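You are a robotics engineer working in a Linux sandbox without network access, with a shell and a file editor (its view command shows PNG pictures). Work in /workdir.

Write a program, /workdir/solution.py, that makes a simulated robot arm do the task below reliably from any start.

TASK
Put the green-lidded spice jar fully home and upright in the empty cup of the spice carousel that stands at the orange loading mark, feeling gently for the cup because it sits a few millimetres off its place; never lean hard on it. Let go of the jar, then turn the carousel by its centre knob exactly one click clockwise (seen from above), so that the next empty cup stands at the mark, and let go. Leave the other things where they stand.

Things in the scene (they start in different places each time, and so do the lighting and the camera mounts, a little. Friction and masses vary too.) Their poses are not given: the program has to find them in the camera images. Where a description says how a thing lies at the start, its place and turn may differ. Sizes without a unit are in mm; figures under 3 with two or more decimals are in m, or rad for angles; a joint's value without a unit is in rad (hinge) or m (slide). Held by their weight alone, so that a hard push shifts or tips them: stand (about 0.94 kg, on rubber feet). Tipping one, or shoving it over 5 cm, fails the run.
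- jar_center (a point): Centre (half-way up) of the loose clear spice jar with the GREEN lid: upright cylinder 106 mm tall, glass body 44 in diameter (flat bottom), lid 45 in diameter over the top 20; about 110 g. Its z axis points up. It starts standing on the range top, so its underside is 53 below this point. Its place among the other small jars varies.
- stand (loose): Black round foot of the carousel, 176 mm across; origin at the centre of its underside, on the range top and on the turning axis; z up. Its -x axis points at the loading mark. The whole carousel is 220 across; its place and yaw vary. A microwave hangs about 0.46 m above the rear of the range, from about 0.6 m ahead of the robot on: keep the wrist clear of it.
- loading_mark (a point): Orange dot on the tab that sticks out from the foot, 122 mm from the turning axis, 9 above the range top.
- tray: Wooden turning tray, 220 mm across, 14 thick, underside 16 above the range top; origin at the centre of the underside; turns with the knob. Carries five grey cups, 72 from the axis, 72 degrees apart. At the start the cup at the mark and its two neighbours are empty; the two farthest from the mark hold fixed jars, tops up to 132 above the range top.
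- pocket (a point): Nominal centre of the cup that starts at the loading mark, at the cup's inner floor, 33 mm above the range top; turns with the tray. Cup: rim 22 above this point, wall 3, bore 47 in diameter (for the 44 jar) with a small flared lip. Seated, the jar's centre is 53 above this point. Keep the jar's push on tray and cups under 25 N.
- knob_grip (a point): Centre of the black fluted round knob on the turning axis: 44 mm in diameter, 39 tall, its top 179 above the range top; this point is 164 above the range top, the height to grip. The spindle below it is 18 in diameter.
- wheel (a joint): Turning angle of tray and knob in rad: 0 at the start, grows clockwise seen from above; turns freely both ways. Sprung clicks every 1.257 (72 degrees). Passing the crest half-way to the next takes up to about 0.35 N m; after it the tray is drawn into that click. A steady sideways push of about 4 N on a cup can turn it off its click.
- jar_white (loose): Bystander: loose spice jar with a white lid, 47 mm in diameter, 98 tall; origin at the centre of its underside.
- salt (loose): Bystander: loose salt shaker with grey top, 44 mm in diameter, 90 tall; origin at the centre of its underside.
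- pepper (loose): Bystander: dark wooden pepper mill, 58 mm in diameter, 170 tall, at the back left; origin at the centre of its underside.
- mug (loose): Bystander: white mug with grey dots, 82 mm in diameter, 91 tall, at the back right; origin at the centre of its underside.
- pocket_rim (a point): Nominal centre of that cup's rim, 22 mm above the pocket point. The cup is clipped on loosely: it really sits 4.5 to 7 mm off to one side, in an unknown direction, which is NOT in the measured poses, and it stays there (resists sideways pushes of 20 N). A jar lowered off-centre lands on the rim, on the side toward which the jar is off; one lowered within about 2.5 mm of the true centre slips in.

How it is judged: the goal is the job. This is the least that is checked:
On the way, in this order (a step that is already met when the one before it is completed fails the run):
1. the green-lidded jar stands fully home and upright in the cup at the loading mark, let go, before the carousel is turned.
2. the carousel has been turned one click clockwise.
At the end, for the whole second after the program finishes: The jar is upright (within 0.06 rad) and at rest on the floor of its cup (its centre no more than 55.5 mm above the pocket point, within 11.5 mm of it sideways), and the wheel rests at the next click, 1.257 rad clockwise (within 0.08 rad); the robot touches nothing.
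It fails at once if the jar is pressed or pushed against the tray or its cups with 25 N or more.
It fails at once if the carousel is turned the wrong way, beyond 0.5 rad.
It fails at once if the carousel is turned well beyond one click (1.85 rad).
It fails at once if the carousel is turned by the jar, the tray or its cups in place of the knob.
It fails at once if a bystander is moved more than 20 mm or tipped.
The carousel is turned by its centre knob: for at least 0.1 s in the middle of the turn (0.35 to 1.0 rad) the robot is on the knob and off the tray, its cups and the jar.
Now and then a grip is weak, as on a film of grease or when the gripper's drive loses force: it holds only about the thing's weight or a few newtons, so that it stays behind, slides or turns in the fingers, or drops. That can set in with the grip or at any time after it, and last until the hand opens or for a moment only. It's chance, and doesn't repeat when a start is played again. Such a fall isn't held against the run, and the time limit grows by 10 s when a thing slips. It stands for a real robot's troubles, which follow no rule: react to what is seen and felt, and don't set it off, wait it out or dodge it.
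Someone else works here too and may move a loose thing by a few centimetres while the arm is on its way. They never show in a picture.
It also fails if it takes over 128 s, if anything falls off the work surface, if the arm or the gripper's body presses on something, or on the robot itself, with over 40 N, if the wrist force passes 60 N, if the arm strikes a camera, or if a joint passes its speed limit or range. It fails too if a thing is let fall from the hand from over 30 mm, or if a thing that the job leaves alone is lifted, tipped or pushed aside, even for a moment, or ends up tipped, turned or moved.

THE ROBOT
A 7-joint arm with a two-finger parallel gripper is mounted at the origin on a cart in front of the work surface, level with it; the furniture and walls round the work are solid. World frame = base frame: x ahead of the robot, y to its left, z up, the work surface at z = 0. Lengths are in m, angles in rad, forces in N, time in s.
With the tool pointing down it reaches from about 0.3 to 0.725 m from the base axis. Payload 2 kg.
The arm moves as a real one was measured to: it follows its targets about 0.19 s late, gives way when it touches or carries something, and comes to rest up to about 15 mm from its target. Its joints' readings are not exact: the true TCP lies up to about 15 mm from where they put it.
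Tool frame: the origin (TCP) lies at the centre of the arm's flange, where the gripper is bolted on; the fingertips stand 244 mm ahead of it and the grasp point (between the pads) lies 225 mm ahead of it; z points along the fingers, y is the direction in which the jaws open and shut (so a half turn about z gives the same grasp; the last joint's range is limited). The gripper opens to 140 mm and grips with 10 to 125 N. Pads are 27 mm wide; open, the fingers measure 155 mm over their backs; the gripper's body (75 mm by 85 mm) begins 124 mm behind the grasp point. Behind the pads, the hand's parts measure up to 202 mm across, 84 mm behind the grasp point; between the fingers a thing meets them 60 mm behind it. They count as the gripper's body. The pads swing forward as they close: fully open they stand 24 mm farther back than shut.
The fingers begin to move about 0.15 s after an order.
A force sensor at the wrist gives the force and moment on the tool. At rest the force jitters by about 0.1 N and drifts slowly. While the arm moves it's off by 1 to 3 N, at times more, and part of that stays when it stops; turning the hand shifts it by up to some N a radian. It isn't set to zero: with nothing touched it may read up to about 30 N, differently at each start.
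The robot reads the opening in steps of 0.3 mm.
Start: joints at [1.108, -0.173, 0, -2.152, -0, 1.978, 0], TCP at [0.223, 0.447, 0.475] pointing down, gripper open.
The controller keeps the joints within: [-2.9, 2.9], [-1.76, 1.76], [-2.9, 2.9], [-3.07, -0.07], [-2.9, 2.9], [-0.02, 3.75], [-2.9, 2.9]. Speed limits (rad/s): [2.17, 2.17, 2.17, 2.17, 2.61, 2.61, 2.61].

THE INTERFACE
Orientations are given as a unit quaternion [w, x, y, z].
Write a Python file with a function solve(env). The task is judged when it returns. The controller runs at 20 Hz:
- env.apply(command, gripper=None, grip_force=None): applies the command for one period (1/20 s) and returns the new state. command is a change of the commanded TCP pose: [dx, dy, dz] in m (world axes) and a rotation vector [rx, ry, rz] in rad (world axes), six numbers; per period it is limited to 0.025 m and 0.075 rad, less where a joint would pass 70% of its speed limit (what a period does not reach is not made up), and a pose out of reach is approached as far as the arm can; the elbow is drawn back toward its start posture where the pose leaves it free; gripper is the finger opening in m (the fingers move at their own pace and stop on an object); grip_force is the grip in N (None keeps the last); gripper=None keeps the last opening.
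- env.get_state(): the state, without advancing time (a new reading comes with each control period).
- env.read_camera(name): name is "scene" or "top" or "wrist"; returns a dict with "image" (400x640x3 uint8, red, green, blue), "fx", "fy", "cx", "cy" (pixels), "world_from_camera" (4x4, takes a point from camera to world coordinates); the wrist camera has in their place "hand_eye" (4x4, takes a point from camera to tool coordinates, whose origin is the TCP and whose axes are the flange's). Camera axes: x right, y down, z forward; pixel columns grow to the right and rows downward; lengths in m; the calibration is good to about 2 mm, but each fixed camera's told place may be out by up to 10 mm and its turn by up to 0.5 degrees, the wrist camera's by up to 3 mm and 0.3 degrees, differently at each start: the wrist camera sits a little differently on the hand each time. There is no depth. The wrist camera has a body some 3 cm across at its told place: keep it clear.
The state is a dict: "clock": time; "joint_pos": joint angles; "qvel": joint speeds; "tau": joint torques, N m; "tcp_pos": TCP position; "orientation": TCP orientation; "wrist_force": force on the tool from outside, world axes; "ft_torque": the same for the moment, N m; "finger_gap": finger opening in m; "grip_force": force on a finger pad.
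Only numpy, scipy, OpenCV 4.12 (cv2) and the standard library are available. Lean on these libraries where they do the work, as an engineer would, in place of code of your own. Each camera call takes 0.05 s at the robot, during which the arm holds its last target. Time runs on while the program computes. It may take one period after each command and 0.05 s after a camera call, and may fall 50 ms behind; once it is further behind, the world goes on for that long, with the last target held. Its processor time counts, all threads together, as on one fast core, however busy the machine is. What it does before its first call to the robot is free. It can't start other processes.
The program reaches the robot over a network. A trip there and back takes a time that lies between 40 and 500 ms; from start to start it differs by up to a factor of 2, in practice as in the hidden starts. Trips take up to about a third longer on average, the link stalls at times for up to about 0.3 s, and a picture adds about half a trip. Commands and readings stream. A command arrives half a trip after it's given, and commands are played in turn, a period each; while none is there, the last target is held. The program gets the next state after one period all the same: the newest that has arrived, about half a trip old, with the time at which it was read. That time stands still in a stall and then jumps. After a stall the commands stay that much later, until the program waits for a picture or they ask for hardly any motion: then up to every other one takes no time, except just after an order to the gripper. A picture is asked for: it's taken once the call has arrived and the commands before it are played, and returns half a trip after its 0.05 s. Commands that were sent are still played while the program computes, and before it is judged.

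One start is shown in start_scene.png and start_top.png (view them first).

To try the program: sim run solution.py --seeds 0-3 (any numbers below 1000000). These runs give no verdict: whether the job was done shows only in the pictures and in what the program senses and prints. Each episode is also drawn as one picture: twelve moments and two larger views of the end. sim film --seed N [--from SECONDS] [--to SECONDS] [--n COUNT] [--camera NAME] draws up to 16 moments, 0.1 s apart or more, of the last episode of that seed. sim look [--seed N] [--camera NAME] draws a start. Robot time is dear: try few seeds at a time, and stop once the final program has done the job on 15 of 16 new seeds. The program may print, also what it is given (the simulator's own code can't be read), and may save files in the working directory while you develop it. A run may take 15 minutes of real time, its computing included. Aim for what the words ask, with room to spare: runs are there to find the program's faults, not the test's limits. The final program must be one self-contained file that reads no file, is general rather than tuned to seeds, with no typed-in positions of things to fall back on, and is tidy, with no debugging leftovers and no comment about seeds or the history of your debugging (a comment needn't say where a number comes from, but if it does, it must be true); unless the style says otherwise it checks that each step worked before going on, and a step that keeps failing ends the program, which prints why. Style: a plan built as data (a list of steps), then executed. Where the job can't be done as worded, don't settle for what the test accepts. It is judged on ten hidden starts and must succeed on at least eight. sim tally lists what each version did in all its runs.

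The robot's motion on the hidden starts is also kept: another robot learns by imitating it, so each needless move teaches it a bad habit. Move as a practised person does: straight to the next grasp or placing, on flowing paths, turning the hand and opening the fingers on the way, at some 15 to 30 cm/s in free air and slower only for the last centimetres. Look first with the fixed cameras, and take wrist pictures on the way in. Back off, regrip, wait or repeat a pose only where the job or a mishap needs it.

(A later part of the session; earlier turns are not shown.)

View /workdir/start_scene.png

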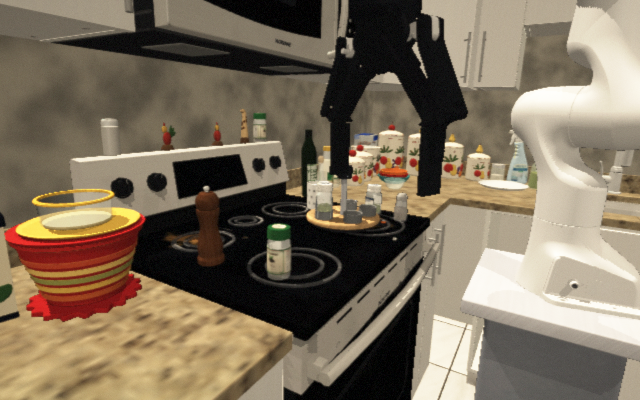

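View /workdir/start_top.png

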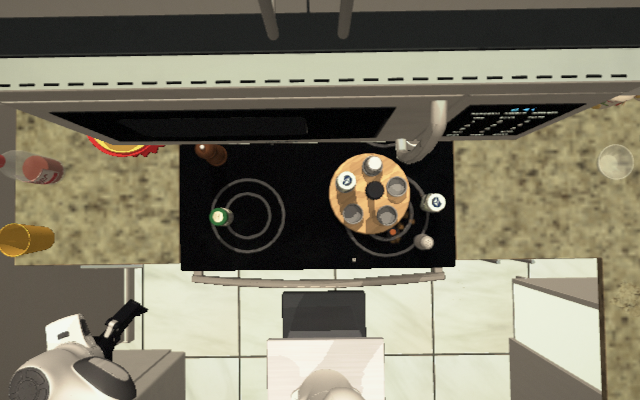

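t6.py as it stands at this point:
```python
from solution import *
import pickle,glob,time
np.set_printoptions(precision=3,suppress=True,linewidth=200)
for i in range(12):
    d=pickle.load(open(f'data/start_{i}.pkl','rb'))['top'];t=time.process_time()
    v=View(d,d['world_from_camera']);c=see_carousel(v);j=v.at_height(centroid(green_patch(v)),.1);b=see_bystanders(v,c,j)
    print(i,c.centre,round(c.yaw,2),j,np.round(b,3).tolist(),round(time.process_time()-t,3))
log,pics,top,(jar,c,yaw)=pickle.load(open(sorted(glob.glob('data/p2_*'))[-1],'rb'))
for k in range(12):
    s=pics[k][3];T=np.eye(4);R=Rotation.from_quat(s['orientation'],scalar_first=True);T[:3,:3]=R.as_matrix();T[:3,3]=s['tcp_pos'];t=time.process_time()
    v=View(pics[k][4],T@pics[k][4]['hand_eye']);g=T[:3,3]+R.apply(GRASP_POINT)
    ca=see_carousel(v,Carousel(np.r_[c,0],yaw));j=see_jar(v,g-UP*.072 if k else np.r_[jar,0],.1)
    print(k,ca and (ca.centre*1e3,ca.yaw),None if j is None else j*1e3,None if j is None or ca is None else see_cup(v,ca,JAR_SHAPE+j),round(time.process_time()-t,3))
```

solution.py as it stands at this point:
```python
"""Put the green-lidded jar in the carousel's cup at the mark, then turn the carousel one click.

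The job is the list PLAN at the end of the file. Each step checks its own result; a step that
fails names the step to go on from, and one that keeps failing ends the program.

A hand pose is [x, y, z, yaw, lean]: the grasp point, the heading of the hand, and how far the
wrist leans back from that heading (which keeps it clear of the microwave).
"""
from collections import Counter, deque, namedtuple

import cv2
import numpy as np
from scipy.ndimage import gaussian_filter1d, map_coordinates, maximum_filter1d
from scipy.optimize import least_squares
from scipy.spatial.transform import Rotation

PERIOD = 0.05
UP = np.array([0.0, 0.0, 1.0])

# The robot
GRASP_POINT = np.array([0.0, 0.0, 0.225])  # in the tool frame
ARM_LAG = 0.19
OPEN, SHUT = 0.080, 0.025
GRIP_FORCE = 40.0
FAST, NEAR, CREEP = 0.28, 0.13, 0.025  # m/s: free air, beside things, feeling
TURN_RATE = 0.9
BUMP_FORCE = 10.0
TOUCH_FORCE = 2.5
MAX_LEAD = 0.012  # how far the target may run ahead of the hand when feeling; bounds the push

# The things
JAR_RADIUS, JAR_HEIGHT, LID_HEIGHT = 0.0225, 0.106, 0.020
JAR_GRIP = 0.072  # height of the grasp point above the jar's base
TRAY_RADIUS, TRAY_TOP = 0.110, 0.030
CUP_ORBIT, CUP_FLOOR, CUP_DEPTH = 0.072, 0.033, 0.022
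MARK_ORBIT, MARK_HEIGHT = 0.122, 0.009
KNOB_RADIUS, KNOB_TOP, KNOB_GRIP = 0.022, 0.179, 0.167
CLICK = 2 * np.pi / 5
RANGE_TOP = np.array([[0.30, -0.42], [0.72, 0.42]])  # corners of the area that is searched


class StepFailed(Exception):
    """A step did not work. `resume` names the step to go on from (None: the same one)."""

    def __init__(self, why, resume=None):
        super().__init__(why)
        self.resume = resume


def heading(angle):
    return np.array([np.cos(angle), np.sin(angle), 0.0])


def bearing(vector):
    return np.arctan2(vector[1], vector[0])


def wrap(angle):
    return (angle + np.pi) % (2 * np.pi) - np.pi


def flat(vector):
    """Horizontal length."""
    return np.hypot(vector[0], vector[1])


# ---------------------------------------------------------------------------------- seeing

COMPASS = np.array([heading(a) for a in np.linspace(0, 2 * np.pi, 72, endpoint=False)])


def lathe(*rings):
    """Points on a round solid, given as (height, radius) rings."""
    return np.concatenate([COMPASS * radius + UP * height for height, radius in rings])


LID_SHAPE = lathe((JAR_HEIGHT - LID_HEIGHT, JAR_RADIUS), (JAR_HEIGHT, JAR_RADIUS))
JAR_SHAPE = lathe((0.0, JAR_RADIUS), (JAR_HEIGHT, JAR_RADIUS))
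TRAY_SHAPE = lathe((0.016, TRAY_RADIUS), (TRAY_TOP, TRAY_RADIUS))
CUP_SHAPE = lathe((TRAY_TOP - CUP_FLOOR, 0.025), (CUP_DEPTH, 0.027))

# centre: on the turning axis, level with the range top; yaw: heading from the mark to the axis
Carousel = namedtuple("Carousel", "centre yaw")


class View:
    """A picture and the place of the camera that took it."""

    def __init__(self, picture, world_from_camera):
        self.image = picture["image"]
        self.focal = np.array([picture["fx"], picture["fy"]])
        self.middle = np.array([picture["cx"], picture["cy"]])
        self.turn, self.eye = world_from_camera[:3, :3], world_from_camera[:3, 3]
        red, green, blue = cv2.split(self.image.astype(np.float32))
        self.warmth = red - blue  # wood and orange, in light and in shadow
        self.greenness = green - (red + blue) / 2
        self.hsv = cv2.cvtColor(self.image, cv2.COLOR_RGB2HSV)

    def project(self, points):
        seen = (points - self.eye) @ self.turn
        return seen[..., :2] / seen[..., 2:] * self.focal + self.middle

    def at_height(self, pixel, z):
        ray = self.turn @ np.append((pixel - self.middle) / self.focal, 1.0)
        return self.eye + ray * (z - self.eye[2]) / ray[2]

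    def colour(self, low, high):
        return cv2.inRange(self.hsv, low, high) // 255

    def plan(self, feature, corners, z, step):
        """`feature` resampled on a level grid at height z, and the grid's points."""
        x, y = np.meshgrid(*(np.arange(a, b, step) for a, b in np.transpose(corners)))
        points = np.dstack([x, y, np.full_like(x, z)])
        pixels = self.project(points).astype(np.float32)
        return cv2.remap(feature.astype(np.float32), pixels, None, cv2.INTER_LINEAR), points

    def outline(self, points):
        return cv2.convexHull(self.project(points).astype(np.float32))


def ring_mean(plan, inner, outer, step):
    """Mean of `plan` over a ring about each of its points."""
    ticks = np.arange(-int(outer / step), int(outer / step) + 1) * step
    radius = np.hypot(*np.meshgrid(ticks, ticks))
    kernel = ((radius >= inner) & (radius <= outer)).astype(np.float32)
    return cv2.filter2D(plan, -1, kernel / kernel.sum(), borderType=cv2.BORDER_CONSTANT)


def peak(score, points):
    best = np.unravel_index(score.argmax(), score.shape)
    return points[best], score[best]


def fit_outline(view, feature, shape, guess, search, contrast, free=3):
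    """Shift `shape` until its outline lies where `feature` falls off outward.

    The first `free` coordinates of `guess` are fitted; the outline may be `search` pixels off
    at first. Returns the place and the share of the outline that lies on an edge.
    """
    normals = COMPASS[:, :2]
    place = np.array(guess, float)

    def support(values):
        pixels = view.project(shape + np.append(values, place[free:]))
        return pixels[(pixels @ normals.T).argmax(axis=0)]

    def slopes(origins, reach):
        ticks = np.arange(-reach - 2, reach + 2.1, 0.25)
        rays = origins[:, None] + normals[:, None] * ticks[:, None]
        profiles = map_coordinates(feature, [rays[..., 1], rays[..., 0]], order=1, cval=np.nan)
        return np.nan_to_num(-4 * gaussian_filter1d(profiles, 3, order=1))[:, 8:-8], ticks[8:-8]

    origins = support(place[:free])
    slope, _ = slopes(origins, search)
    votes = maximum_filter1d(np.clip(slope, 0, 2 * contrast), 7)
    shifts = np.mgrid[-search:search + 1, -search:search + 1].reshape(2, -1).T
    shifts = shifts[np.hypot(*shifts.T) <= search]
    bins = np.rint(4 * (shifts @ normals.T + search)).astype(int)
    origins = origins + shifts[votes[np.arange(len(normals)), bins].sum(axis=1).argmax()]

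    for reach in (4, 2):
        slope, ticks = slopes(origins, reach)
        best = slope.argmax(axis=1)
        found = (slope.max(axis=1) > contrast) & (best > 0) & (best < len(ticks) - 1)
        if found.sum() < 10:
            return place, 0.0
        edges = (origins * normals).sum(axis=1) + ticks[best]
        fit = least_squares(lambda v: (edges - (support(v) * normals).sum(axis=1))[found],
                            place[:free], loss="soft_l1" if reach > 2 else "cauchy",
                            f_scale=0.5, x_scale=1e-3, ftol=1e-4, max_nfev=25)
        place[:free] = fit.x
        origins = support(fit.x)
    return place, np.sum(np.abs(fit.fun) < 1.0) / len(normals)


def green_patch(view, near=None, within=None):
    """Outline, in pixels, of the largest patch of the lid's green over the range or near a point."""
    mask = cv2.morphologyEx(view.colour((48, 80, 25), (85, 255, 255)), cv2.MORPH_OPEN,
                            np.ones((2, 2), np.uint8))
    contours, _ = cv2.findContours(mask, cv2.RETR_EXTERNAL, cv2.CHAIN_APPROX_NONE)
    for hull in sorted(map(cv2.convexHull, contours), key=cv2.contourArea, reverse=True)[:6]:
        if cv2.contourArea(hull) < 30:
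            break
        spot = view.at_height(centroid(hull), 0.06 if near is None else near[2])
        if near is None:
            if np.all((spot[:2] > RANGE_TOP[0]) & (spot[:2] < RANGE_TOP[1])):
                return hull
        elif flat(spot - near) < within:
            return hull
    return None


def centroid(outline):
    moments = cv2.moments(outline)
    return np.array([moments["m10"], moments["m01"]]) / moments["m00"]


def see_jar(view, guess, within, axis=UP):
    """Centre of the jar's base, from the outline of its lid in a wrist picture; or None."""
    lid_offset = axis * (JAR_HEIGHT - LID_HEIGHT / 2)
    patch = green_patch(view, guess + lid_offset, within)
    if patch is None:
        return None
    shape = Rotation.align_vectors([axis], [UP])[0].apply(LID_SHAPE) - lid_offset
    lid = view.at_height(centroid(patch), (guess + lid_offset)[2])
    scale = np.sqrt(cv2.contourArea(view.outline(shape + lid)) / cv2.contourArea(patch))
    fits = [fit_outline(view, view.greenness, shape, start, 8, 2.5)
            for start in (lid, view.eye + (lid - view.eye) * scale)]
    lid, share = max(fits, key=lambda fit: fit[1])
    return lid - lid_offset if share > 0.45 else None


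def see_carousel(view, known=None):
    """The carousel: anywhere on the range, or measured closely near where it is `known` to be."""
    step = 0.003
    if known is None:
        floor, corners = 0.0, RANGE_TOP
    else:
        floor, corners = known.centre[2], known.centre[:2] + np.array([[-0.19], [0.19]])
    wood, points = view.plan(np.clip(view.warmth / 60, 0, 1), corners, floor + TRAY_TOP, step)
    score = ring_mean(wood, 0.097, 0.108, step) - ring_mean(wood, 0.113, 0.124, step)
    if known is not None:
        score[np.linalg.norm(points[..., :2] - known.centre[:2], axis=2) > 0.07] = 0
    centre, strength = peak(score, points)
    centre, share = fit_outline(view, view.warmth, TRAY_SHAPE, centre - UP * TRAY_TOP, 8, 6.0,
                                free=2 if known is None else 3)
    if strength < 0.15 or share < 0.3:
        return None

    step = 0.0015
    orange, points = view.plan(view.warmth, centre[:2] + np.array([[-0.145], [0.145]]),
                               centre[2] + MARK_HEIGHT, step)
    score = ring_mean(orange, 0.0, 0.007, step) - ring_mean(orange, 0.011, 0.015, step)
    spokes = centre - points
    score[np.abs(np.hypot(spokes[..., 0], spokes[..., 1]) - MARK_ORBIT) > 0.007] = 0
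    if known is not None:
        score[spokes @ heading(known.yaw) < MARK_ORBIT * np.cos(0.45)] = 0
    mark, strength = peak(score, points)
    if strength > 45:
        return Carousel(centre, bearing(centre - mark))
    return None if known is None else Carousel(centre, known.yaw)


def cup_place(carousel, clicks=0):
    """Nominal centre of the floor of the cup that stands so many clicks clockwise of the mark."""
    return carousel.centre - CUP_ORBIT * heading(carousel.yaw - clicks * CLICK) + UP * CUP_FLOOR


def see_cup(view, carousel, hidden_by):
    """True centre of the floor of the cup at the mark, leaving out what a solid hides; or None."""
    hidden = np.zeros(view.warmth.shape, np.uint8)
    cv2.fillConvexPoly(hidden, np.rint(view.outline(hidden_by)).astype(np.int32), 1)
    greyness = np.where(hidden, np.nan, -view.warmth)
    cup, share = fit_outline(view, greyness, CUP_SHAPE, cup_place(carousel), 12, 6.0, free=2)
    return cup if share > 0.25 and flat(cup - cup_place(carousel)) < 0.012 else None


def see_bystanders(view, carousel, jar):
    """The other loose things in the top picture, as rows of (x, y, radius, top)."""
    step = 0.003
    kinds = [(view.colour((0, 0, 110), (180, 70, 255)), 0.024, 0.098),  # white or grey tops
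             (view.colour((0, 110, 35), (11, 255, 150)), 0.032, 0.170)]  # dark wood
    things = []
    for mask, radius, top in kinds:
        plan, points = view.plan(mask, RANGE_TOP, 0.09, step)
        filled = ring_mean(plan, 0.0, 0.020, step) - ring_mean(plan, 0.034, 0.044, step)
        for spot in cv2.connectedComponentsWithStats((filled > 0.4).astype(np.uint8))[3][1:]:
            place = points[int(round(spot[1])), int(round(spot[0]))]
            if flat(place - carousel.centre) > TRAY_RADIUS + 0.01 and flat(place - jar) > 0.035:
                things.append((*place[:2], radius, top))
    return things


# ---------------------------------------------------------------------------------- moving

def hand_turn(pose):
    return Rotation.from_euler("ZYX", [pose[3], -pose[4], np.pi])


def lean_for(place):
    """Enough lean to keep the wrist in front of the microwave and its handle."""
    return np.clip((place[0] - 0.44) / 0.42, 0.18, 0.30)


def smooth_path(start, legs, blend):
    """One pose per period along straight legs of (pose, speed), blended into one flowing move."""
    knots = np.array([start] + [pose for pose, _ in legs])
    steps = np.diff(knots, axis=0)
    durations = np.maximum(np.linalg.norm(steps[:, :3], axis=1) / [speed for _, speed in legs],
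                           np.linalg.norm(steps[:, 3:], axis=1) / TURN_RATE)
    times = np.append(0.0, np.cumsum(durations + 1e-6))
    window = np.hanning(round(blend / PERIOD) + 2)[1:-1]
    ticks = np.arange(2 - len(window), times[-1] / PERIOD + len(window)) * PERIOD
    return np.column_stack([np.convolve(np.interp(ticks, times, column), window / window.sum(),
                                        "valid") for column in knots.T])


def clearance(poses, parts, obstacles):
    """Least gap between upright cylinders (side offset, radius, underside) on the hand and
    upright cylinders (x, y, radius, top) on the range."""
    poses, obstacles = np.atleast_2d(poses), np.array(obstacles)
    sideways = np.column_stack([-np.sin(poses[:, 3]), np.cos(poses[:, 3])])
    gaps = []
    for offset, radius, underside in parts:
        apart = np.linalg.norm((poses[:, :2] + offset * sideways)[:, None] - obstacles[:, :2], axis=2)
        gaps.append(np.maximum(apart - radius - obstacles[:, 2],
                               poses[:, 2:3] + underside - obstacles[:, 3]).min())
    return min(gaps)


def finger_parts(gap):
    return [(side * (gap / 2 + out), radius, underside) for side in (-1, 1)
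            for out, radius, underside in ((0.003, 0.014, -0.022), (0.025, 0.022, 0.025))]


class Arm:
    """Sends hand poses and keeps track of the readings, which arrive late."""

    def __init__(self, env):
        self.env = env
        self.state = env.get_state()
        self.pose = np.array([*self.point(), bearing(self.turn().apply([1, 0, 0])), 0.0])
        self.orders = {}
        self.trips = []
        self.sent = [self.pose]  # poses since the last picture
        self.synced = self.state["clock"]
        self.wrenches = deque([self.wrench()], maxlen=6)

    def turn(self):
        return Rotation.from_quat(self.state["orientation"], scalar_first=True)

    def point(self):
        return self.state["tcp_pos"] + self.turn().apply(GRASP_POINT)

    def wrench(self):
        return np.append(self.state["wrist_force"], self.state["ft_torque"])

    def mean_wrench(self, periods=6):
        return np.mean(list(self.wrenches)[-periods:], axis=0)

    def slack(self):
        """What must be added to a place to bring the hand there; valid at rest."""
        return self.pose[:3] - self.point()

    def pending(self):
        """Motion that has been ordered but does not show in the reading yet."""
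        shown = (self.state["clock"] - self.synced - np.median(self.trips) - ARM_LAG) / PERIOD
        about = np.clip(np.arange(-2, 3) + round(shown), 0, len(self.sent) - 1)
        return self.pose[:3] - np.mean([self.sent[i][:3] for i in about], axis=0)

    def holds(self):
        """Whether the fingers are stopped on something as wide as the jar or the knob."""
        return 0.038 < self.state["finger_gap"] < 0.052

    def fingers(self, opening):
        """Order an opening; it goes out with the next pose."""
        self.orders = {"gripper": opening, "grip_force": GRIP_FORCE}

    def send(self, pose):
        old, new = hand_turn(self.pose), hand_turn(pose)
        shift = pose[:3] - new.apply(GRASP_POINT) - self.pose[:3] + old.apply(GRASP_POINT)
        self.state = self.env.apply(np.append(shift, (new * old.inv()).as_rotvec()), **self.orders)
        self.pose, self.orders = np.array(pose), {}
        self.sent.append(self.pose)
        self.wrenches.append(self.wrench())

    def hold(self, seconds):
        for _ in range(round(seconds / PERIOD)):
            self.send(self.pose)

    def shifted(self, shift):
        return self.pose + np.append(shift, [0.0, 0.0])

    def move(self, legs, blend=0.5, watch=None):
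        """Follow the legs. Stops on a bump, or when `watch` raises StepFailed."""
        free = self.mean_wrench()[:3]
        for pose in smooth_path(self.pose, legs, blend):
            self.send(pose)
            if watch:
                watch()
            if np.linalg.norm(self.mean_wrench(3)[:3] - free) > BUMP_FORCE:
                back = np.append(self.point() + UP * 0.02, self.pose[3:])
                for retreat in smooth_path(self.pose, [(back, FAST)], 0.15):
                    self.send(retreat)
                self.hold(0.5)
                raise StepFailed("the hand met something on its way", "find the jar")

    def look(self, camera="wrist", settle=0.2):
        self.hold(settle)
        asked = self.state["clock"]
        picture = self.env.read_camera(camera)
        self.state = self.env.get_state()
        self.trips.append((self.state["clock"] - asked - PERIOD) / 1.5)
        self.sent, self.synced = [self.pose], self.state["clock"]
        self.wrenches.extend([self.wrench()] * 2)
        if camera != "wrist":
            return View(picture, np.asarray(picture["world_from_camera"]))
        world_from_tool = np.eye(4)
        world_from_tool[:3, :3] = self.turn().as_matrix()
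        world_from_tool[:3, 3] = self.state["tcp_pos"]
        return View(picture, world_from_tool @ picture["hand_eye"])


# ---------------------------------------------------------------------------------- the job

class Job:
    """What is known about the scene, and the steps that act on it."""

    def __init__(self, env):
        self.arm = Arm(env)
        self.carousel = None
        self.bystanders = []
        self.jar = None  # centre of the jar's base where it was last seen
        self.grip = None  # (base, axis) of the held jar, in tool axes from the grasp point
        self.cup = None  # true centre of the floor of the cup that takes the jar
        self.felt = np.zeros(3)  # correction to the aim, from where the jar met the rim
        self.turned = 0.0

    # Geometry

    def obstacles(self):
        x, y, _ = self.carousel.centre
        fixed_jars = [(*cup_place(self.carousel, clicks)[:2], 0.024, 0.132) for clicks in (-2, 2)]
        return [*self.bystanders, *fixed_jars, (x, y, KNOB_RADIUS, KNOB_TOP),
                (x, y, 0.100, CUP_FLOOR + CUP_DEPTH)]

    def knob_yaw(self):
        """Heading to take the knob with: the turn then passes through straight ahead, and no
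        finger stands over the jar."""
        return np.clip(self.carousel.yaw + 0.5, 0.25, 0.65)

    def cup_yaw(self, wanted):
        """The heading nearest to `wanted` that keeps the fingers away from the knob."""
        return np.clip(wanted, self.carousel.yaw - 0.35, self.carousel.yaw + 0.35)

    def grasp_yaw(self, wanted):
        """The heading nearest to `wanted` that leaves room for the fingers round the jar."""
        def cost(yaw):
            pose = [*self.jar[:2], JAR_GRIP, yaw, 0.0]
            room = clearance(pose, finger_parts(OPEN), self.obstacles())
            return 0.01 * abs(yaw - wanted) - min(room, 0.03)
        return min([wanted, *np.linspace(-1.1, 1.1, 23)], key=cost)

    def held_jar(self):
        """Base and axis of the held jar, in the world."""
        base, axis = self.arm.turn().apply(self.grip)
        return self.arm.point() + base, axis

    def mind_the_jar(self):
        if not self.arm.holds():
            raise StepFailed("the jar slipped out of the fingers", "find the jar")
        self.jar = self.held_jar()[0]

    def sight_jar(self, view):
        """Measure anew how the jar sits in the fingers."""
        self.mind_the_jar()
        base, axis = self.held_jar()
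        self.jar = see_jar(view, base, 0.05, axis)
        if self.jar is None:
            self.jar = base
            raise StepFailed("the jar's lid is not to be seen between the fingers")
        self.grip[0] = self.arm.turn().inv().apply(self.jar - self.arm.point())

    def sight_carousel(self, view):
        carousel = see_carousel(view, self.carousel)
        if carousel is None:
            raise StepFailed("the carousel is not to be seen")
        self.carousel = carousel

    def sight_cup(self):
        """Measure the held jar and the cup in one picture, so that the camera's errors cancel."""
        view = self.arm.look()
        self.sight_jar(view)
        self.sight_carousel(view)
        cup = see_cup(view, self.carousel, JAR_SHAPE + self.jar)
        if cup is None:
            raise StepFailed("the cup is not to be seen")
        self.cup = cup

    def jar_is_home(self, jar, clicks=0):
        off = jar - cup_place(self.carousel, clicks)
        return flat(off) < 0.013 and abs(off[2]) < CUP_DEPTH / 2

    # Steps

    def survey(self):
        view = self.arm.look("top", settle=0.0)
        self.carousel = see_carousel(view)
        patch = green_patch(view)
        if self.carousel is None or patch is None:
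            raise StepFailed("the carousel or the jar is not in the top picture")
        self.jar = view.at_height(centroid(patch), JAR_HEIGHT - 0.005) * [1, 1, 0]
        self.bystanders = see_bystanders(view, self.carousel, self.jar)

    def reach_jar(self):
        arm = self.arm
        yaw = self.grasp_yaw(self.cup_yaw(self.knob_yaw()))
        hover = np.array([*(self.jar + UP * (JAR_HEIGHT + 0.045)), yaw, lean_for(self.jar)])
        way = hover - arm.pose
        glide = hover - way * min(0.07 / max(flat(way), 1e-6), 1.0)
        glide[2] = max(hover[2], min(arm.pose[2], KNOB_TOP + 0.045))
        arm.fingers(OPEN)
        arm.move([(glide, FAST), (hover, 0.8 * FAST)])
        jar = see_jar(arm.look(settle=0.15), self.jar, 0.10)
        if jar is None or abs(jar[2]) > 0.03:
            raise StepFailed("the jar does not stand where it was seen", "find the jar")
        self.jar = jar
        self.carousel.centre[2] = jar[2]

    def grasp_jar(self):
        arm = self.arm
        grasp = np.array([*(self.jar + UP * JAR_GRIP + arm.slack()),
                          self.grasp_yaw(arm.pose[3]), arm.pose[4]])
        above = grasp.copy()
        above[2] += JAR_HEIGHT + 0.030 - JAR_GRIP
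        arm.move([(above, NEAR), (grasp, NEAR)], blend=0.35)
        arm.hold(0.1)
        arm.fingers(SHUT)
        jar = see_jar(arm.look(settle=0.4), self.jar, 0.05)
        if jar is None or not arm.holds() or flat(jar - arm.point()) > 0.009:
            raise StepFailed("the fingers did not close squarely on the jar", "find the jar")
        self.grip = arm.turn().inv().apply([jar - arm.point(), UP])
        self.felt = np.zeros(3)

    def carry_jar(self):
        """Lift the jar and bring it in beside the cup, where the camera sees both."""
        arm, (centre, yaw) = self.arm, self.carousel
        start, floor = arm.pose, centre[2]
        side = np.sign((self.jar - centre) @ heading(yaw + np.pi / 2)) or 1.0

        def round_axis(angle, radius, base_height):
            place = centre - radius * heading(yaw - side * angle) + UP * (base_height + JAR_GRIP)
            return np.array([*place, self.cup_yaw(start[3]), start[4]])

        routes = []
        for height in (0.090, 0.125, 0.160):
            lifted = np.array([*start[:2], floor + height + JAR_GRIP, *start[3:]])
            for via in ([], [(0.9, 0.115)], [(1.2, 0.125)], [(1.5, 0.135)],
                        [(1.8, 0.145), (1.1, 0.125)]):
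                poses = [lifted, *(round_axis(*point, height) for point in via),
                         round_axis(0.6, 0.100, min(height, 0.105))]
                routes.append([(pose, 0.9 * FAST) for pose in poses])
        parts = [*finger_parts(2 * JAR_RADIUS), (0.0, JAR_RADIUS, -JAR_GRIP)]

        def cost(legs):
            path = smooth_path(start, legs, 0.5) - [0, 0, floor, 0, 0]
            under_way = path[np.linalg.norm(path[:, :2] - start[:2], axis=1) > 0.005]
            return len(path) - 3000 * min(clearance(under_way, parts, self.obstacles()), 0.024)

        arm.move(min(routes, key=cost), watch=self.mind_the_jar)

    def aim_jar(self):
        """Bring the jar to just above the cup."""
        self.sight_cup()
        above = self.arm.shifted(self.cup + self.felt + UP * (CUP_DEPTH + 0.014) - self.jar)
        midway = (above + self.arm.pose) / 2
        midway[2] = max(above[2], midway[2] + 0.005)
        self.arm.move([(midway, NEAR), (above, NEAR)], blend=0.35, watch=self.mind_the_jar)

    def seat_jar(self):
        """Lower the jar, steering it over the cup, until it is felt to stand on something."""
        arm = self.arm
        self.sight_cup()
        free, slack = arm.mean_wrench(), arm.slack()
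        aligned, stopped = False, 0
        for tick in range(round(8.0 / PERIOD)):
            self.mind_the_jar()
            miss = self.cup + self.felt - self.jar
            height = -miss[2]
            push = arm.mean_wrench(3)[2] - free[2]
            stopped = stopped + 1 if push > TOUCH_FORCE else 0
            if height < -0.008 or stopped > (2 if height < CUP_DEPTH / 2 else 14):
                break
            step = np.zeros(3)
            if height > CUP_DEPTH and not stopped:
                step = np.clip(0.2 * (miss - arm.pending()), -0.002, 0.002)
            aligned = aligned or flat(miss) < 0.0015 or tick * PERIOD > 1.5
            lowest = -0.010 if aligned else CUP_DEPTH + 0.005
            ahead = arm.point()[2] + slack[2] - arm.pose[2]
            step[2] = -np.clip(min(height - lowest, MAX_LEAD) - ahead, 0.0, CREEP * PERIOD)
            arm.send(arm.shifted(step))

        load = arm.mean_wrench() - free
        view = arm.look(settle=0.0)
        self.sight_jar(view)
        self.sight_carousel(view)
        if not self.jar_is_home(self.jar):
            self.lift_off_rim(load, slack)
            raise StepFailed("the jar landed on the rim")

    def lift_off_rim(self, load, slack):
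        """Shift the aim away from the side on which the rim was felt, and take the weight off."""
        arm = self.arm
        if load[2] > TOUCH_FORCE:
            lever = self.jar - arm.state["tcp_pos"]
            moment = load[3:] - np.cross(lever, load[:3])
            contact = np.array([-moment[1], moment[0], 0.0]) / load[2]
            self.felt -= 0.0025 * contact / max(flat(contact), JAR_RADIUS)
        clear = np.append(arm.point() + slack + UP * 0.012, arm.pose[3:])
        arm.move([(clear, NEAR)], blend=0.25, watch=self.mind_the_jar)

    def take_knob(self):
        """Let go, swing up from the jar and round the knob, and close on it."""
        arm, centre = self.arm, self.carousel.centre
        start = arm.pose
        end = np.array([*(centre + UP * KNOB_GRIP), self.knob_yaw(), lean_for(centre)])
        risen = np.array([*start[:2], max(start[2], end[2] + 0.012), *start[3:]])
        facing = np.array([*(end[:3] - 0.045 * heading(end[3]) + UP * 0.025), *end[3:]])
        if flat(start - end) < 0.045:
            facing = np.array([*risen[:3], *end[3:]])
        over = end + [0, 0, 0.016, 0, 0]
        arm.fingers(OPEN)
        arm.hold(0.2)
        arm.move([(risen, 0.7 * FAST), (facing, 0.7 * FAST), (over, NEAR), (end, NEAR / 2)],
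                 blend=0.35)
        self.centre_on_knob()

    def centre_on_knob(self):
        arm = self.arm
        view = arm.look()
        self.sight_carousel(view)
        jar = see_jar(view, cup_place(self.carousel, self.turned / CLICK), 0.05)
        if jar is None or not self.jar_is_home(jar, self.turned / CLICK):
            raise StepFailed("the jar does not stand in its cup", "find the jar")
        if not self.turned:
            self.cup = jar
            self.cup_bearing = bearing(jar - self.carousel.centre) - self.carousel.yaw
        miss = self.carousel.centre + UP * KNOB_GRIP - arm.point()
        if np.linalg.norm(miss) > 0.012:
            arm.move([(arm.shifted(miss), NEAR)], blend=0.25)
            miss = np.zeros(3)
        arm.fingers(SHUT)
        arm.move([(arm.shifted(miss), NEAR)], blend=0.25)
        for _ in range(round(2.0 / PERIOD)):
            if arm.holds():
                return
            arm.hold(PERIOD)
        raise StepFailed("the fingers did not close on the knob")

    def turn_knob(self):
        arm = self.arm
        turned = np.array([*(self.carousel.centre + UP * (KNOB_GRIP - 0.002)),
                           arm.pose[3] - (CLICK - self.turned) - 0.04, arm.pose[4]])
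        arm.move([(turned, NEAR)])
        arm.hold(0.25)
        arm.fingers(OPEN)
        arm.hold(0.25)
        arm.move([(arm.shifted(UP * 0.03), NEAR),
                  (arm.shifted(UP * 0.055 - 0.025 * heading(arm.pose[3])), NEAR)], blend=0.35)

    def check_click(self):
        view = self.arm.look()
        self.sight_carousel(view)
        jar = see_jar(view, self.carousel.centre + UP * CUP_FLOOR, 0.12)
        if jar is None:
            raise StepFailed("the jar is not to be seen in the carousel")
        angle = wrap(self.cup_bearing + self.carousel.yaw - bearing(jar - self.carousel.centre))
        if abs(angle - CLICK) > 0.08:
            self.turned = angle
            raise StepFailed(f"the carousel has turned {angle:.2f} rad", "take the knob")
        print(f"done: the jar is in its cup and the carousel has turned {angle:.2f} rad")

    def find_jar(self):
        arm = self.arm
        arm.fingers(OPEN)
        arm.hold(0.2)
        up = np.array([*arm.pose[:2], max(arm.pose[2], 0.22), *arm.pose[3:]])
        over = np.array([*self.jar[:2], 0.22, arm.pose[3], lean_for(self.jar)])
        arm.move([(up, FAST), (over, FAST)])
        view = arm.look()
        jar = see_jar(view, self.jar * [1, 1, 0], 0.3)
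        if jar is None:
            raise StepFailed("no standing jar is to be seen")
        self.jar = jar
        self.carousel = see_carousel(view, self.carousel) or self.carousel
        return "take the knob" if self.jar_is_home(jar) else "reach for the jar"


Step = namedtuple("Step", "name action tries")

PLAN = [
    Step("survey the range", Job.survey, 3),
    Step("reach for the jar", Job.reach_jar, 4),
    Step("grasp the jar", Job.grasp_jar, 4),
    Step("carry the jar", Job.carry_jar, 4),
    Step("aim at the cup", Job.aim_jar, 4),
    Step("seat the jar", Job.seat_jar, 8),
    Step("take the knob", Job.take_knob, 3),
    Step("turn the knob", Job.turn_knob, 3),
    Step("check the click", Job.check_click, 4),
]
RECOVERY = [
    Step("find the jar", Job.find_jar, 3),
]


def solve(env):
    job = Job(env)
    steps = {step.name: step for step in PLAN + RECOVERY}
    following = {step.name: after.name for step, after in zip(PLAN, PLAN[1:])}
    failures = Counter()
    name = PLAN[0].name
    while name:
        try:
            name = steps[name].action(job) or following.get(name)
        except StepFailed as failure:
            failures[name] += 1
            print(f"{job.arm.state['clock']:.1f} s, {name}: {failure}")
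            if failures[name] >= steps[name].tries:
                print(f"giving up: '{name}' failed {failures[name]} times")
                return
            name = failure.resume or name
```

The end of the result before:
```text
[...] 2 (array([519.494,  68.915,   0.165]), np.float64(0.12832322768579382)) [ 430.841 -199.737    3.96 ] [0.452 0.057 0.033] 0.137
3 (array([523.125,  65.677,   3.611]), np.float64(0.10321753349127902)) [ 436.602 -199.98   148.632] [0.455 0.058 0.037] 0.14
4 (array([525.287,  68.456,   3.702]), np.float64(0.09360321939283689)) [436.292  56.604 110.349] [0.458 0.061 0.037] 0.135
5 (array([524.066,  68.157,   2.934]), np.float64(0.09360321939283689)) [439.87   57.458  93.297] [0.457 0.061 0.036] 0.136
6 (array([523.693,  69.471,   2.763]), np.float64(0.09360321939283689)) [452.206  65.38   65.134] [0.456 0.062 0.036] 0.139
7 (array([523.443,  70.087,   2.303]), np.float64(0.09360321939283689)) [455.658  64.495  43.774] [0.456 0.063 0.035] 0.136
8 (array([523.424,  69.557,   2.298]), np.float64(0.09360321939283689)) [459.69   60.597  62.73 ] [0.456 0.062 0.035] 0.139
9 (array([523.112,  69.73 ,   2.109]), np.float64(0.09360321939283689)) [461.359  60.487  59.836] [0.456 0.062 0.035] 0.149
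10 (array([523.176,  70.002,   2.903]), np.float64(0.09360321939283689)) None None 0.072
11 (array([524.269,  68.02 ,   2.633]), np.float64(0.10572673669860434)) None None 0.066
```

```bash
cd /workdir; python3 - <<'E'
s=open('solution.py').read()
s=s.replace("""        filled = ring_mean(plan, 0.0, 0.020, step) - ring_mean(plan, 0.034, 0.044, step)
        for spot in cv2.connectedComponentsWithStats((filled > 0.4).astype(np.uint8))[3][1:]:
            place = points[int(round(spot[1])), int(round(spot[0]))]
""","""        filled = ring_mean(plan, 0.0, 0.020, step) - ring_mean(plan, 0.034, 0.044, step)
        _, _, boxes, spots = cv2.connectedComponentsWithStats((filled > 0.45).astype(np.uint8))
        for column, row in spots[boxes[:, 2:4].max(axis=1) * step < 0.06]:
            place = points[round(row), round(column)]
""")
s=s.replace("[[0.30, -0.42], [0.72, 0.42]]","[[0.34, -0.38], [0.72, 0.39]]")
s=s.replace("""        self.sent.append(self.pose)
""","""        self.sent.append(self.pose)
        if len(self.sent) == 2:
            self.synced = self.state["clock"] - PERIOD
""")
s=s.replace("""        self.sent, self.synced = [self.pose], self.state["clock"]
""","""        self.sent = [self.pose]
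""")
s=s.replace("""        self.turned = 0.0

""","""        self.cup_bearing = None  # of the seated jar from the axis, relative to the carousel's yaw
        self.turned = 0.0

""")
open('solution.py','w').write(s)
E
python3 t6.py | head -12; python3 -m cProfile -s tottime t6.py | sed -n 25,45p; cat solution.py wrap.txt > dev.py; time sim run dev.py --seeds 0-3
```

```text
0 [0.519 0.072 0.   ] -0.58 [0.52  0.278 0.1  ] [[0.355, -0.356, 0.024, 0.098], [0.697, -0.311, 0.024, 0.098], [0.541, -0.272, 0.024, 0.098], [0.658, -0.263, 0.024, 0.098], [0.406, -0.251, 0.024, 0.098], [0.661, -0.224, 0.024, 0.098], [0.352, 0.373, 0.024, 0.098]] 0.127
1 [ 0.496 -0.019  0.   ] 0.53 [ 0.528 -0.232  0.1  ] [[0.349, -0.35, 0.024, 0.098], [0.7, -0.305, 0.024, 0.098], [0.421, -0.263, 0.024, 0.098], [0.658, -0.203, 0.024, 0.098], [0.448, 0.364, 0.024, 0.098], [0.64, 0.277, 0.032, 0.17]] 0.097
2 [0.514 0.007 0.   ] -0.49 [ 0.553 -0.194  0.1  ] [[0.355, -0.353, 0.024, 0.098], [0.7, -0.275, 0.024, 0.098], [0.439, -0.227, 0.024, 0.098], [0.664, -0.203, 0.024, 0.098], [0.478, 0.334, 0.024, 0.098], [0.352, 0.37, 0.024, 0.098]] 0.098
3 [0.514 0.066 0.   ] 0.11 [ 0.438 -0.224  0.1  ] [[0.352, -0.362, 0.024, 0.098], [0.697, -0.311, 0.024, 0.098], [0.523, -0.302, 0.024, 0.098], [0.664, -0.215, 0.024, 0.098], [0.412, 0.325, 0.024, 0.098], [0.352, 0.373, 0.024, 0.098], [0.64, 0.244, 0.032, 0.17], [0.652, 0.262, 0.032, 0.17]] 0.11
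4 [0.484 0.128 0.   ] -0.52 [ 0.498 -0.238  0.1  ] [[0.697, -0.311, 0.024, 0.098], [0.364, -0.284, 0.024, 0.098], [0.655, -0.203, 0.024, 0.098], [0.43, 0.361, 0.024, 0.098], [0.358, 0.379, 0.024, 0.098]] 0.118
5 [0.52  0.093 0.   ] -0.26 [0.436 0.311 0.1  ] [[0.424, -0.308, 0.024, 0.098], [0.694, -0.302, 0.024, 0.098], [0.505, -0.26, 0.024, 0.098], [0.673, -0.209, 0.024, 0.098], [0.355, 0.376, 0.024, 0.098], [0.637, 0.382, 0.024, 0.098], [0.631, 0.247, 0.032, 0.17]] 0.117
6 [0.523 0.097 0.   ] -0.15 [ 0.393 -0.193  0.1  ] [[0.703, -0.296, 0.024, 0.098], [0.514, -0.278, 0.024, 0.098], [0.673, -0.209, 0.024, 0.098], [0.448, 0.295, 0.024, 0.098], [0.361, 0.376, 0.024, 0.098], [0.433, 0.379, 0.024, 0.098], [0.658, 0.286, 0.032, 0.17]] 0.102
7 [0.5   0.141 0.   ] -0.33 [ 0.485 -0.236  0.1  ] [[0.655, -0.362, 0.024, 0.098], [0.706, -0.332, 0.024, 0.098], [0.688, -0.332, 0.024, 0.098], [0.553, -0.281, 0.024, 0.098], [0.67, -0.212, 0.024, 0.098], [0.406, 0.328, 0.024, 0.098], [0.355, 0.376, 0.024, 0.098]] 0.104
8 [0.507 0.133 0.   ] 0.35 [ 0.398 -0.246  0.1  ] [[0.7, -0.308, 0.024, 0.098], [0.478, -0.278, 0.024, 0.098], [0.676, -0.227, 0.024, 0.098], [0.43, 0.277, 0.024, 0.098], [0.358, 0.376, 0.024, 0.098], [0.64, 0.256, 0.032, 0.17]] 0.112
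9 [0.559 0.007 0.   ] 0.33 [ 0.418 -0.176  0.1  ] [[0.667, -0.362, 0.024, 0.098], [0.355, -0.353, 0.024, 0.098], [0.445, -0.281, 0.024, 0.098], [0.64, -0.263, 0.024, 0.098], [0.346, -0.233, 0.024, 0.098], [0.688, -0.2, 0.024, 0.098], [0.346, -0.116, 0.024, 0.098], [0.349, -0.062, 0.024, 0.098], [0.349, 0.097, 0.024, 0.098], [0.349, 0.289, 0.024, 0.098], [0.445, 0.322, 0.024, 0.098], [0.352, 0.37, 0.024, 0.098]] 0.116
10 [ 0.546 -0.057  0.   ] -0.42 [0.385 0.234 0.1  ] [[0.352, -0.353, 0.024, 0.098], [0.694, -0.299, 0.024, 0.098], [0.445, -0.272, 0.024, 0.098], [0.529, -0.26, 0.024, 0.098], [0.685, -0.215, 0.024, 0.098], [0.697, -0.179, 0.024, 0.098], [0.352, 0.373, 0.024, 0.098], [0.634, 0.289, 0.032, 0.17]] 0.109
11 [0.478 0.055 0.   ] -0.56 [ 0.399 -0.188  0.1  ] [[0.346, -0.356, 0.024, 0.098], [0.706, -0.302, 0.024, 0.098], [0.388, -0.287, 0.024, 0.098], [0.652, -0.215, 0.024, 0.098], [0.412, 0.25, 0.024, 0.098]] 0.111
         869816 function calls (852257 primitive calls) in 4.720 seconds

   Ordered by: internal time

   ncalls  tottime  percall  cumtime  percall filename:lineno(function)
      142    0.473    0.003    0.473    0.003 {filter2D}
     2249    0.350    0.000    0.350    0.000 solution.py:99(project)
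       24    0.193    0.008    0.193    0.008 {split}
    91/88    0.163    0.002    0.170    0.002 {built-in method _imp.create_dynamic}
      505    0.161    0.000    0.161    0.000 {built-in method marshal.loads}
     2159    0.106    0.000    0.283    0.000 solution.py:143(support)
     8398    0.087    0.000    0.087    0.000 {method 'reduce' of 'numpy.ufunc' objects}
     4115    0.079    0.000    0.079    0.000 {method 'astype' of 'numpy.ndarray' objects}
      159    0.076    0.000    0.076    0.000 {built-in method scipy.ndimage._nd_image.geometric_transform}
       24    0.073    0.003    1.306    0.054 solution.py:213(see_carousel)
        1    0.059    0.059    4.722    4.722 t6.py:1(<module>)
    91/71    0.054    0.001    0.190    0.003 {built-in method _imp.exec_dynamic}
     2365    0.049    0.000    0.049    0.000 {method 'argmax' of 'numpy.ndarray' objects}
       13    0.043    0.003    0.043    0.003 {built-in method _pickle.load}
     1002    0.040    0.000    0.040    0.000 {built-in method _io.open_code}
      159    0.040    0.000    0.231    0.001 solution.py:147(slopes)
seed 0: ran (22.59 s)
  peaks (forces smoothed over 0.04 s; joint_speed as a share of its limit): {'wrist_N': 8.08, 'joint_speed': 0.48}
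  printed:
      [0.0-0.4] survey the range: jar [519.6 277.8   0. ] cup None car (array([519.4,  72.3,   0. ]), np.float64(-0.58)) pt [223.5 447.8 250.8] grip None
      [0.4-3.3] reach for the jar: jar [526.2 278.    7.6] cup None car (array([519.4,  72.3,   7.6]), np.float64(-0.58)) pt [514.1 275.1 149.4] grip None
      [3.3-5.3] grasp the jar: jar [526.2 278.    7.6] cup None car (array([519.4,  72.3,   7.6]), np.float64(-0.58)) pt [530.1 279.2  80.6] grip [-20.   -0.3  73.6]
      [5.3-6.7] carry the jar: jar [520.8 247.1  90.2] cup None car (array([519.4,  72.3,   7.6]), np.float64(-0.58)) pt [526.  244.6 166.3] grip [-20.   -0.3  73.6]
        sight: cup [465.8 101.6  35.9] jar-cup [ 8.2 65.5 52.5] offset 5.5
      [6.7-8.3] aim at the cup: jar [474.  150.9  84.7] cup [465.8 101.6  35.9] car (array([526.2,  68.4,   2.9]), np.float64(-0.57)) pt [481.2 149.8 161.5] grip [-19.9  -0.2  74.6]
        sight: cup [465.7 100.8  35.7] jar-cup [ 0.9  0.6 35.1] offset 5.8
      [8.3-13.6] seat the jar: jar [463.  101.   35.9] cup [465.7 100.8  35.7] car (array([525.1,  67.9,   2.3]), np.float64(-0.57)) pt [469.4 100.8 113.3] grip [-19.8  -0.1  75.2]
      [13.6-17.0] take the knob: jar [463.  101.   35.9] cup [465.6 100.3  31.3] car (array([525.8,  65.7,   2. ]), np.float64(-0.58)) pt [521.6  65.1 169.2] grip [-19.8  -0.1  75.2]
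      [17.0-20.2] turn the knob: jar [463.  101.   35.9] cup [465.6 100.3  31.3] car (array([525.8,  65.7,   2. ]), np.float64(-0.58)) pt [526.4  67.5 171.8] grip [-19.8  -0.1  75.2]
    done: the jar is in its cup and the carousel has turned 1.25 rad
      [20.2-21.1] check the click: jar [463.  101.   35.9] cup [465.6 100.3  31.3] car (array([524.9,  63.8,   1.4]), np.float64(-0.58)) pt [520.5  85.4 219.3] grip [-19.8  -0.1  75.2]
      trips [0.22 0.38 0.38 0.37 0.39 0.4  0.38 0.39] by [[0.355, -0.356, 0.024, 0.098], [0.697, -0.311, 0.024, 0.098], [0.541, -0.272, 0.024, 0.098], [0.658, -0.263, 0.024, 0.098], [0.406, -0.251, 0.024, 0.098], [0.661, -0.224, 0.024, 0.098], [0.352, 0.373, 0.024, 0.098]]
       data/r_2142586217005.pkl
seed 1: stopped at 24.73 s: the arm or the gripper's body pressed on something with over 40 N (gripper body/arm wrist3 on microwave_c0) (24.73 s)
  peaks (forces smoothed over 0.04 s; joint_speed as a share of its limit): {'wrist_N': 84.09, 'joint_speed': 0.36}
  printed:
      [0.0-0.4] survey the range: jar [ 528.4 -231.5    0. ] cup None car (array([496.2, -18.8,   0. ]), np.float64(0.53)) pt [223.5 447.8 250.8] grip None
      [0.4-4.5] reach for the jar: jar [ 544.1 -254.9    4.5] cup None car (array([496.2, -18.8,   4.5]), np.float64(0.53)) pt [ 523.2 -229.4  149.2] grip None
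      [4.5-6.6] grasp the jar: jar [ 544.1 -254.9    4.5] cup None car (array([496.2, -18.8,   4.5]), np.float64(0.53)) pt [ 549.4 -253.5   77.3] grip [-19.2   4.1  71.1]
      [6.6-8.2] carry the jar: jar [ 514.7 -191.1   89.1] cup None car (array([496.2, -18.8,   4.5]), np.float64(0.53)) pt [ 515.9 -186.9  162.7] grip [-19.2   4.1  71.1]
        sight: cup [446.4 -73.9  31.9] jar-cup [  8.9 -36.3  56.6] offset 7.0
      [8.2-9.6] aim at the cup: jar [ 454.7 -109.5   87.3] cup [446.4 -73.9  31.9] car (array([512.8, -42.8,  -1.1]), np.float64(0.53)) pt [ 455.2 -105.7  163. ] grip [-18.7   4.4  73.3]
        sight: cup [447.7 -73.1  34.2] jar-cup [-3.7 -7.1 32.5] offset 6.5
      [9.6-18.9] seat the jar: jar [446.9 -74.3  35. ] cup [447.7 -73.1  34.2] car (array([513.5, -40.3,   0.8]), np.float64(0.54)) pt [449.8 -66.9 106.6] grip [-20.5   4.5  68.9]
      [18.9-21.4] take the knob: jar [446.9 -74.3  35. ] cup [447.7 -73.1  34.2] car (array([514. , -43.2,  -0.7]), np.float64(0.53)) pt [508.5 -38.8 167. ] grip [-20.5   4.5  68.9]
    21.4 s, take the knob: the jar does not stand in its cup
      [21.4-23.4] find the jar: jar [ 1471.3   406.7 -2345.2] cup [447.7 -73.1  34.2] car (array([512.7, -43.9,  -1.9]), np.float64(0.53)) pt [456.1 -73.4 219.3] grip [-20.5   4.5  68.9]
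      [23.4-24.5] reach for the jar: jar [ 1471.3   406.7 -2345.2] cup [447.7 -73.1  34.2] car (array([512.7, -43.9,  -1.9]), np.float64(0.53)) pt [518.6 -37.1 225.5] grip [-20.5   4.5  68.9]
seed 2: ran (26.57 s)
  peaks (forces smoothed over 0.04 s; joint_speed as a share of its limit): {'wrist_N': 7.17, 'joint_speed': 0.48}; upsets: ['jar was moved 19 mm at 3.4 s']
  printed:
      [0.0-0.3] survey the range: jar [ 552.5 -194.3    0. ] cup None car (array([514.2,   6.7,   0. ]), np.float64(-0.49)) pt [223.5 447.8 250.8] grip None
      [0.3-4.1] reach for the jar: jar [ 573.1 -210.8    3.4] cup None car (array([514.2,   6.7,   3.4]), np.float64(-0.49)) pt [ 547.7 -193.5  149.2] grip None
      [4.1-6.0] grasp the jar: jar [ 573.1 -210.8    3.4] cup None car (array([514.2,   6.7,   3.4]), np.float64(-0.49)) pt [ 575.2 -210.4   75.4] grip [-23.5   0.7  68.9]
      [6.0-7.9] carry the jar: jar [433.5 -48.3  86.1] cup None car (array([514.2,   6.7,   3.4]), np.float64(-0.49)) pt [438.8 -48.9 158.7] grip [-23.5   0.7  68.9]
        sight: cup [449.9  36.9  35.5] jar-cup [-32.5 -44.   54.3] offset 7.0
      [7.9-9.3] aim at the cup: jar [418.7   6.9  87. ] cup [449.9  36.9  35.5] car (array([518.2,  -1.8,   2.5]), np.float64(-0.49)) pt [423.3   7.3 159.4] grip [-23.4   0.7  68.6]
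        sight: cup [450.8  38.4  33.6] jar-cup [-16.   -1.5  37. ] offset 6.9
      [9.3-13.2] seat the jar: jar [458.4  39.   58.1] cup [450.8  38.4  33.6] car (array([ 5.177e+02, -1.000e-01,  1.100e+00]), np.float64(-0.5)) pt [463.3  38.8 130.3] grip [-23.6   0.7  68.4]
    13.2 s, seat the jar: the jar landed on the rim
        sight: cup [450.5  38.6  35.2] jar-cup [18.3  3.2 34. ] offset 6.4
      [13.2-18.0] seat the jar: jar [447.1  37.6  34.6] cup [450.5  38.6  35.2] car (array([5.18e+02, 4.00e-01, 1.50e+00]), np.float64(-0.48)) pt [452.   37.5 108.1] grip [-23.1   0.7  69.9]
      [18.0-21.3] take the knob: jar [447.1  37.6  34.6] cup [447.8  36.3  33. ] car (array([ 5.173e+02, -2.500e+00, -4.000e-01]), np.float64(-0.49)) pt [514.1  -2.  168. ] grip [-23.1   0.7  69.9]
      [21.3-24.5] turn the knob: jar [447.1  37.6  34.6] cup [447.8  36.3  33. ] car (array([ 5.173e+02, -2.500e+00, -4.000e-01]), np.float64(-0.49)) pt [ 5.204e+02 -4.000e-01  1.875e+02] grip [-23.1   0.7  69.9]
    done: the jar is in its cup and the carousel has turned 1.25 rad
      [24.5-25.1] check the click: jar [447.1  37.6  34.6] cup [447.8  36.3  33. ] car (array([517.7,  -5. ,   0.7]), np.float64(-0.5)) pt [512.5  16.3 217.5] grip [-23.1   0.7  69.9]
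      trips [0.16 0.24 0.22 0.23 0.2  0.23 0.22 0.22 0.32 0.18] by [[0.355, -0.353, 0.024, 0.098], [0.7, -0.275, 0.024, 0.098], [0.439, -0.227, 0.024, 0.098], [0.664, -0.203, 0.024, 0.098], [0.478, 0.334, 0.024, 0.098], [0.352, 0.37, 0.024, 0.098]]
       data/r_2175585037164.pkl
seed 3: ran (32.77 s)
  peaks (forces smoothed over 0.04 s; joint_speed as a share of its limit): {'wrist_N': 9.03, 'joint_speed': 0.46}; upsets: ['jar was moved 25 mm at 2.9 s']
  printed:
      [0.0-0.3] survey the range: jar [ 438. -224.    0.] cup None car (array([513.8,  65.7,   0. ]), np.float64(0.11)) pt [223.5 447.8 250.8] grip None
      [0.3-4.2] reach for the jar: jar [ 432.9 -200.5    3.4] cup None car (array([513.8,  65.7,   3.4]), np.float64(0.11)) pt [ 434.  -221.9  149.7] grip None
      [4.2-6.2] grasp the jar: jar [ 432.9 -200.5    3.4] cup None car (array([513.8,  65.7,   3.4]), np.float64(0.11)) pt [ 436.  -202.3   77.6] grip [-16.4   1.2  72.8]
      [6.2-7.9] carry the jar: jar [443.3 -63.2  85.9] cup None car (array([513.8,  65.7,   3.4]), np.float64(0.11)) pt [446.7 -61.6 160.4] grip [-16.4   1.2  72.8]
        sight: cup [458.2  60.6  31.7] jar-cup [-18.3 -65.   56.4] offset 5.4
      [7.9-9.4] aim at the cup: jar [439.1  17.6  86.8] cup [458.2  60.6  31.7] car (array([524.4,  68. ,  -1.3]), np.float64(0.1)) pt [443.   19.8 160.4] grip [-16.5   1.   71.9]
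        sight: cup [457.   62.   35.4] jar-cup [-10.6  -2.3  32.8] offset 4.0
      [9.4-14.6] seat the jar: jar [463.6  63.   58.5] cup [457.   62.   35.4] car (array([523.1,  68.7,   2. ]), np.float64(0.09)) pt [466.8  64.  132.6] grip [-16.4   1.1  72.3]
    14.6 s, seat the jar: the jar landed on the rim
        sight: cup [456.1  61.1  35. ] jar-cup [17.5  6.8 34. ] offset 4.7
      [14.6-23.9] seat the jar: jar [454.8  63.1  35.9] cup [456.1  61.1  35. ] car (array([523.1,  69.5,   2.2]), np.float64(0.09)) pt [457.9  64.2 110.7] grip [-16.3   1.2  73. ]
      [23.9-27.3] take the knob: jar [454.8  63.1  35.9] cup [456.2  61.4  34.2] car (array([524. ,  67.4,   1. ]), np.float64(0.09)) pt [519.7  67.  169.3] grip [-16.3   1.2  73. ]
      [27.3-30.6] turn the knob: jar [454.8  63.1  35.9] cup [456.2  61.4  34.2] car (array([524. ,  67.4,   1. ]), np.float64(0.09)) pt [526.7  69.1 180.9] grip [-16.3   1.2  73. ]
    done: the jar is in its cup and the carousel has turned 1.23 rad
      [30.6-31.3] check the click: jar [454.8  63.1  35.9] cup [456.2  61.4  34.2] car (array([523.7,  67.9,   2.6]), np.float64(0.09)) pt [514.3  81.5 220.4] grip [-16.3   1.2  73. ]
      trips [0.19 0.33 0.31 0.32 0.31 0.32 0.4  0.28 0.28 0.34] by [[0.352, -0.362, 0.024, 0.098], [0.697, -0.311, 0.024, 0.098], [0.523, -0.302, 0.024, 0.098], [0.664, -0.215, 0.024, 0.098], [0.412, 0.325, 0.024, 0.098], [0.352, 0.373, 0.024, 0.098], [0.64, 0.244, 0.032, 0.17], [0.652, 0.262, 0.032, 0.17]]
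       data/r_2215945668906.pkl
seed 0 drawn, picture: /workdir/pics/film_20_0.png
seed 1 drawn, picture: /workdir/pics/film_20_1.png
seed 2 drawn, picture: /workdir/pics/film_20_2.png
seed 3 drawn, picture: /workdir/pics/film_20_3.png
4 run

real	3m41.756s
user	0m0.070s
sys	0m0.036s
```

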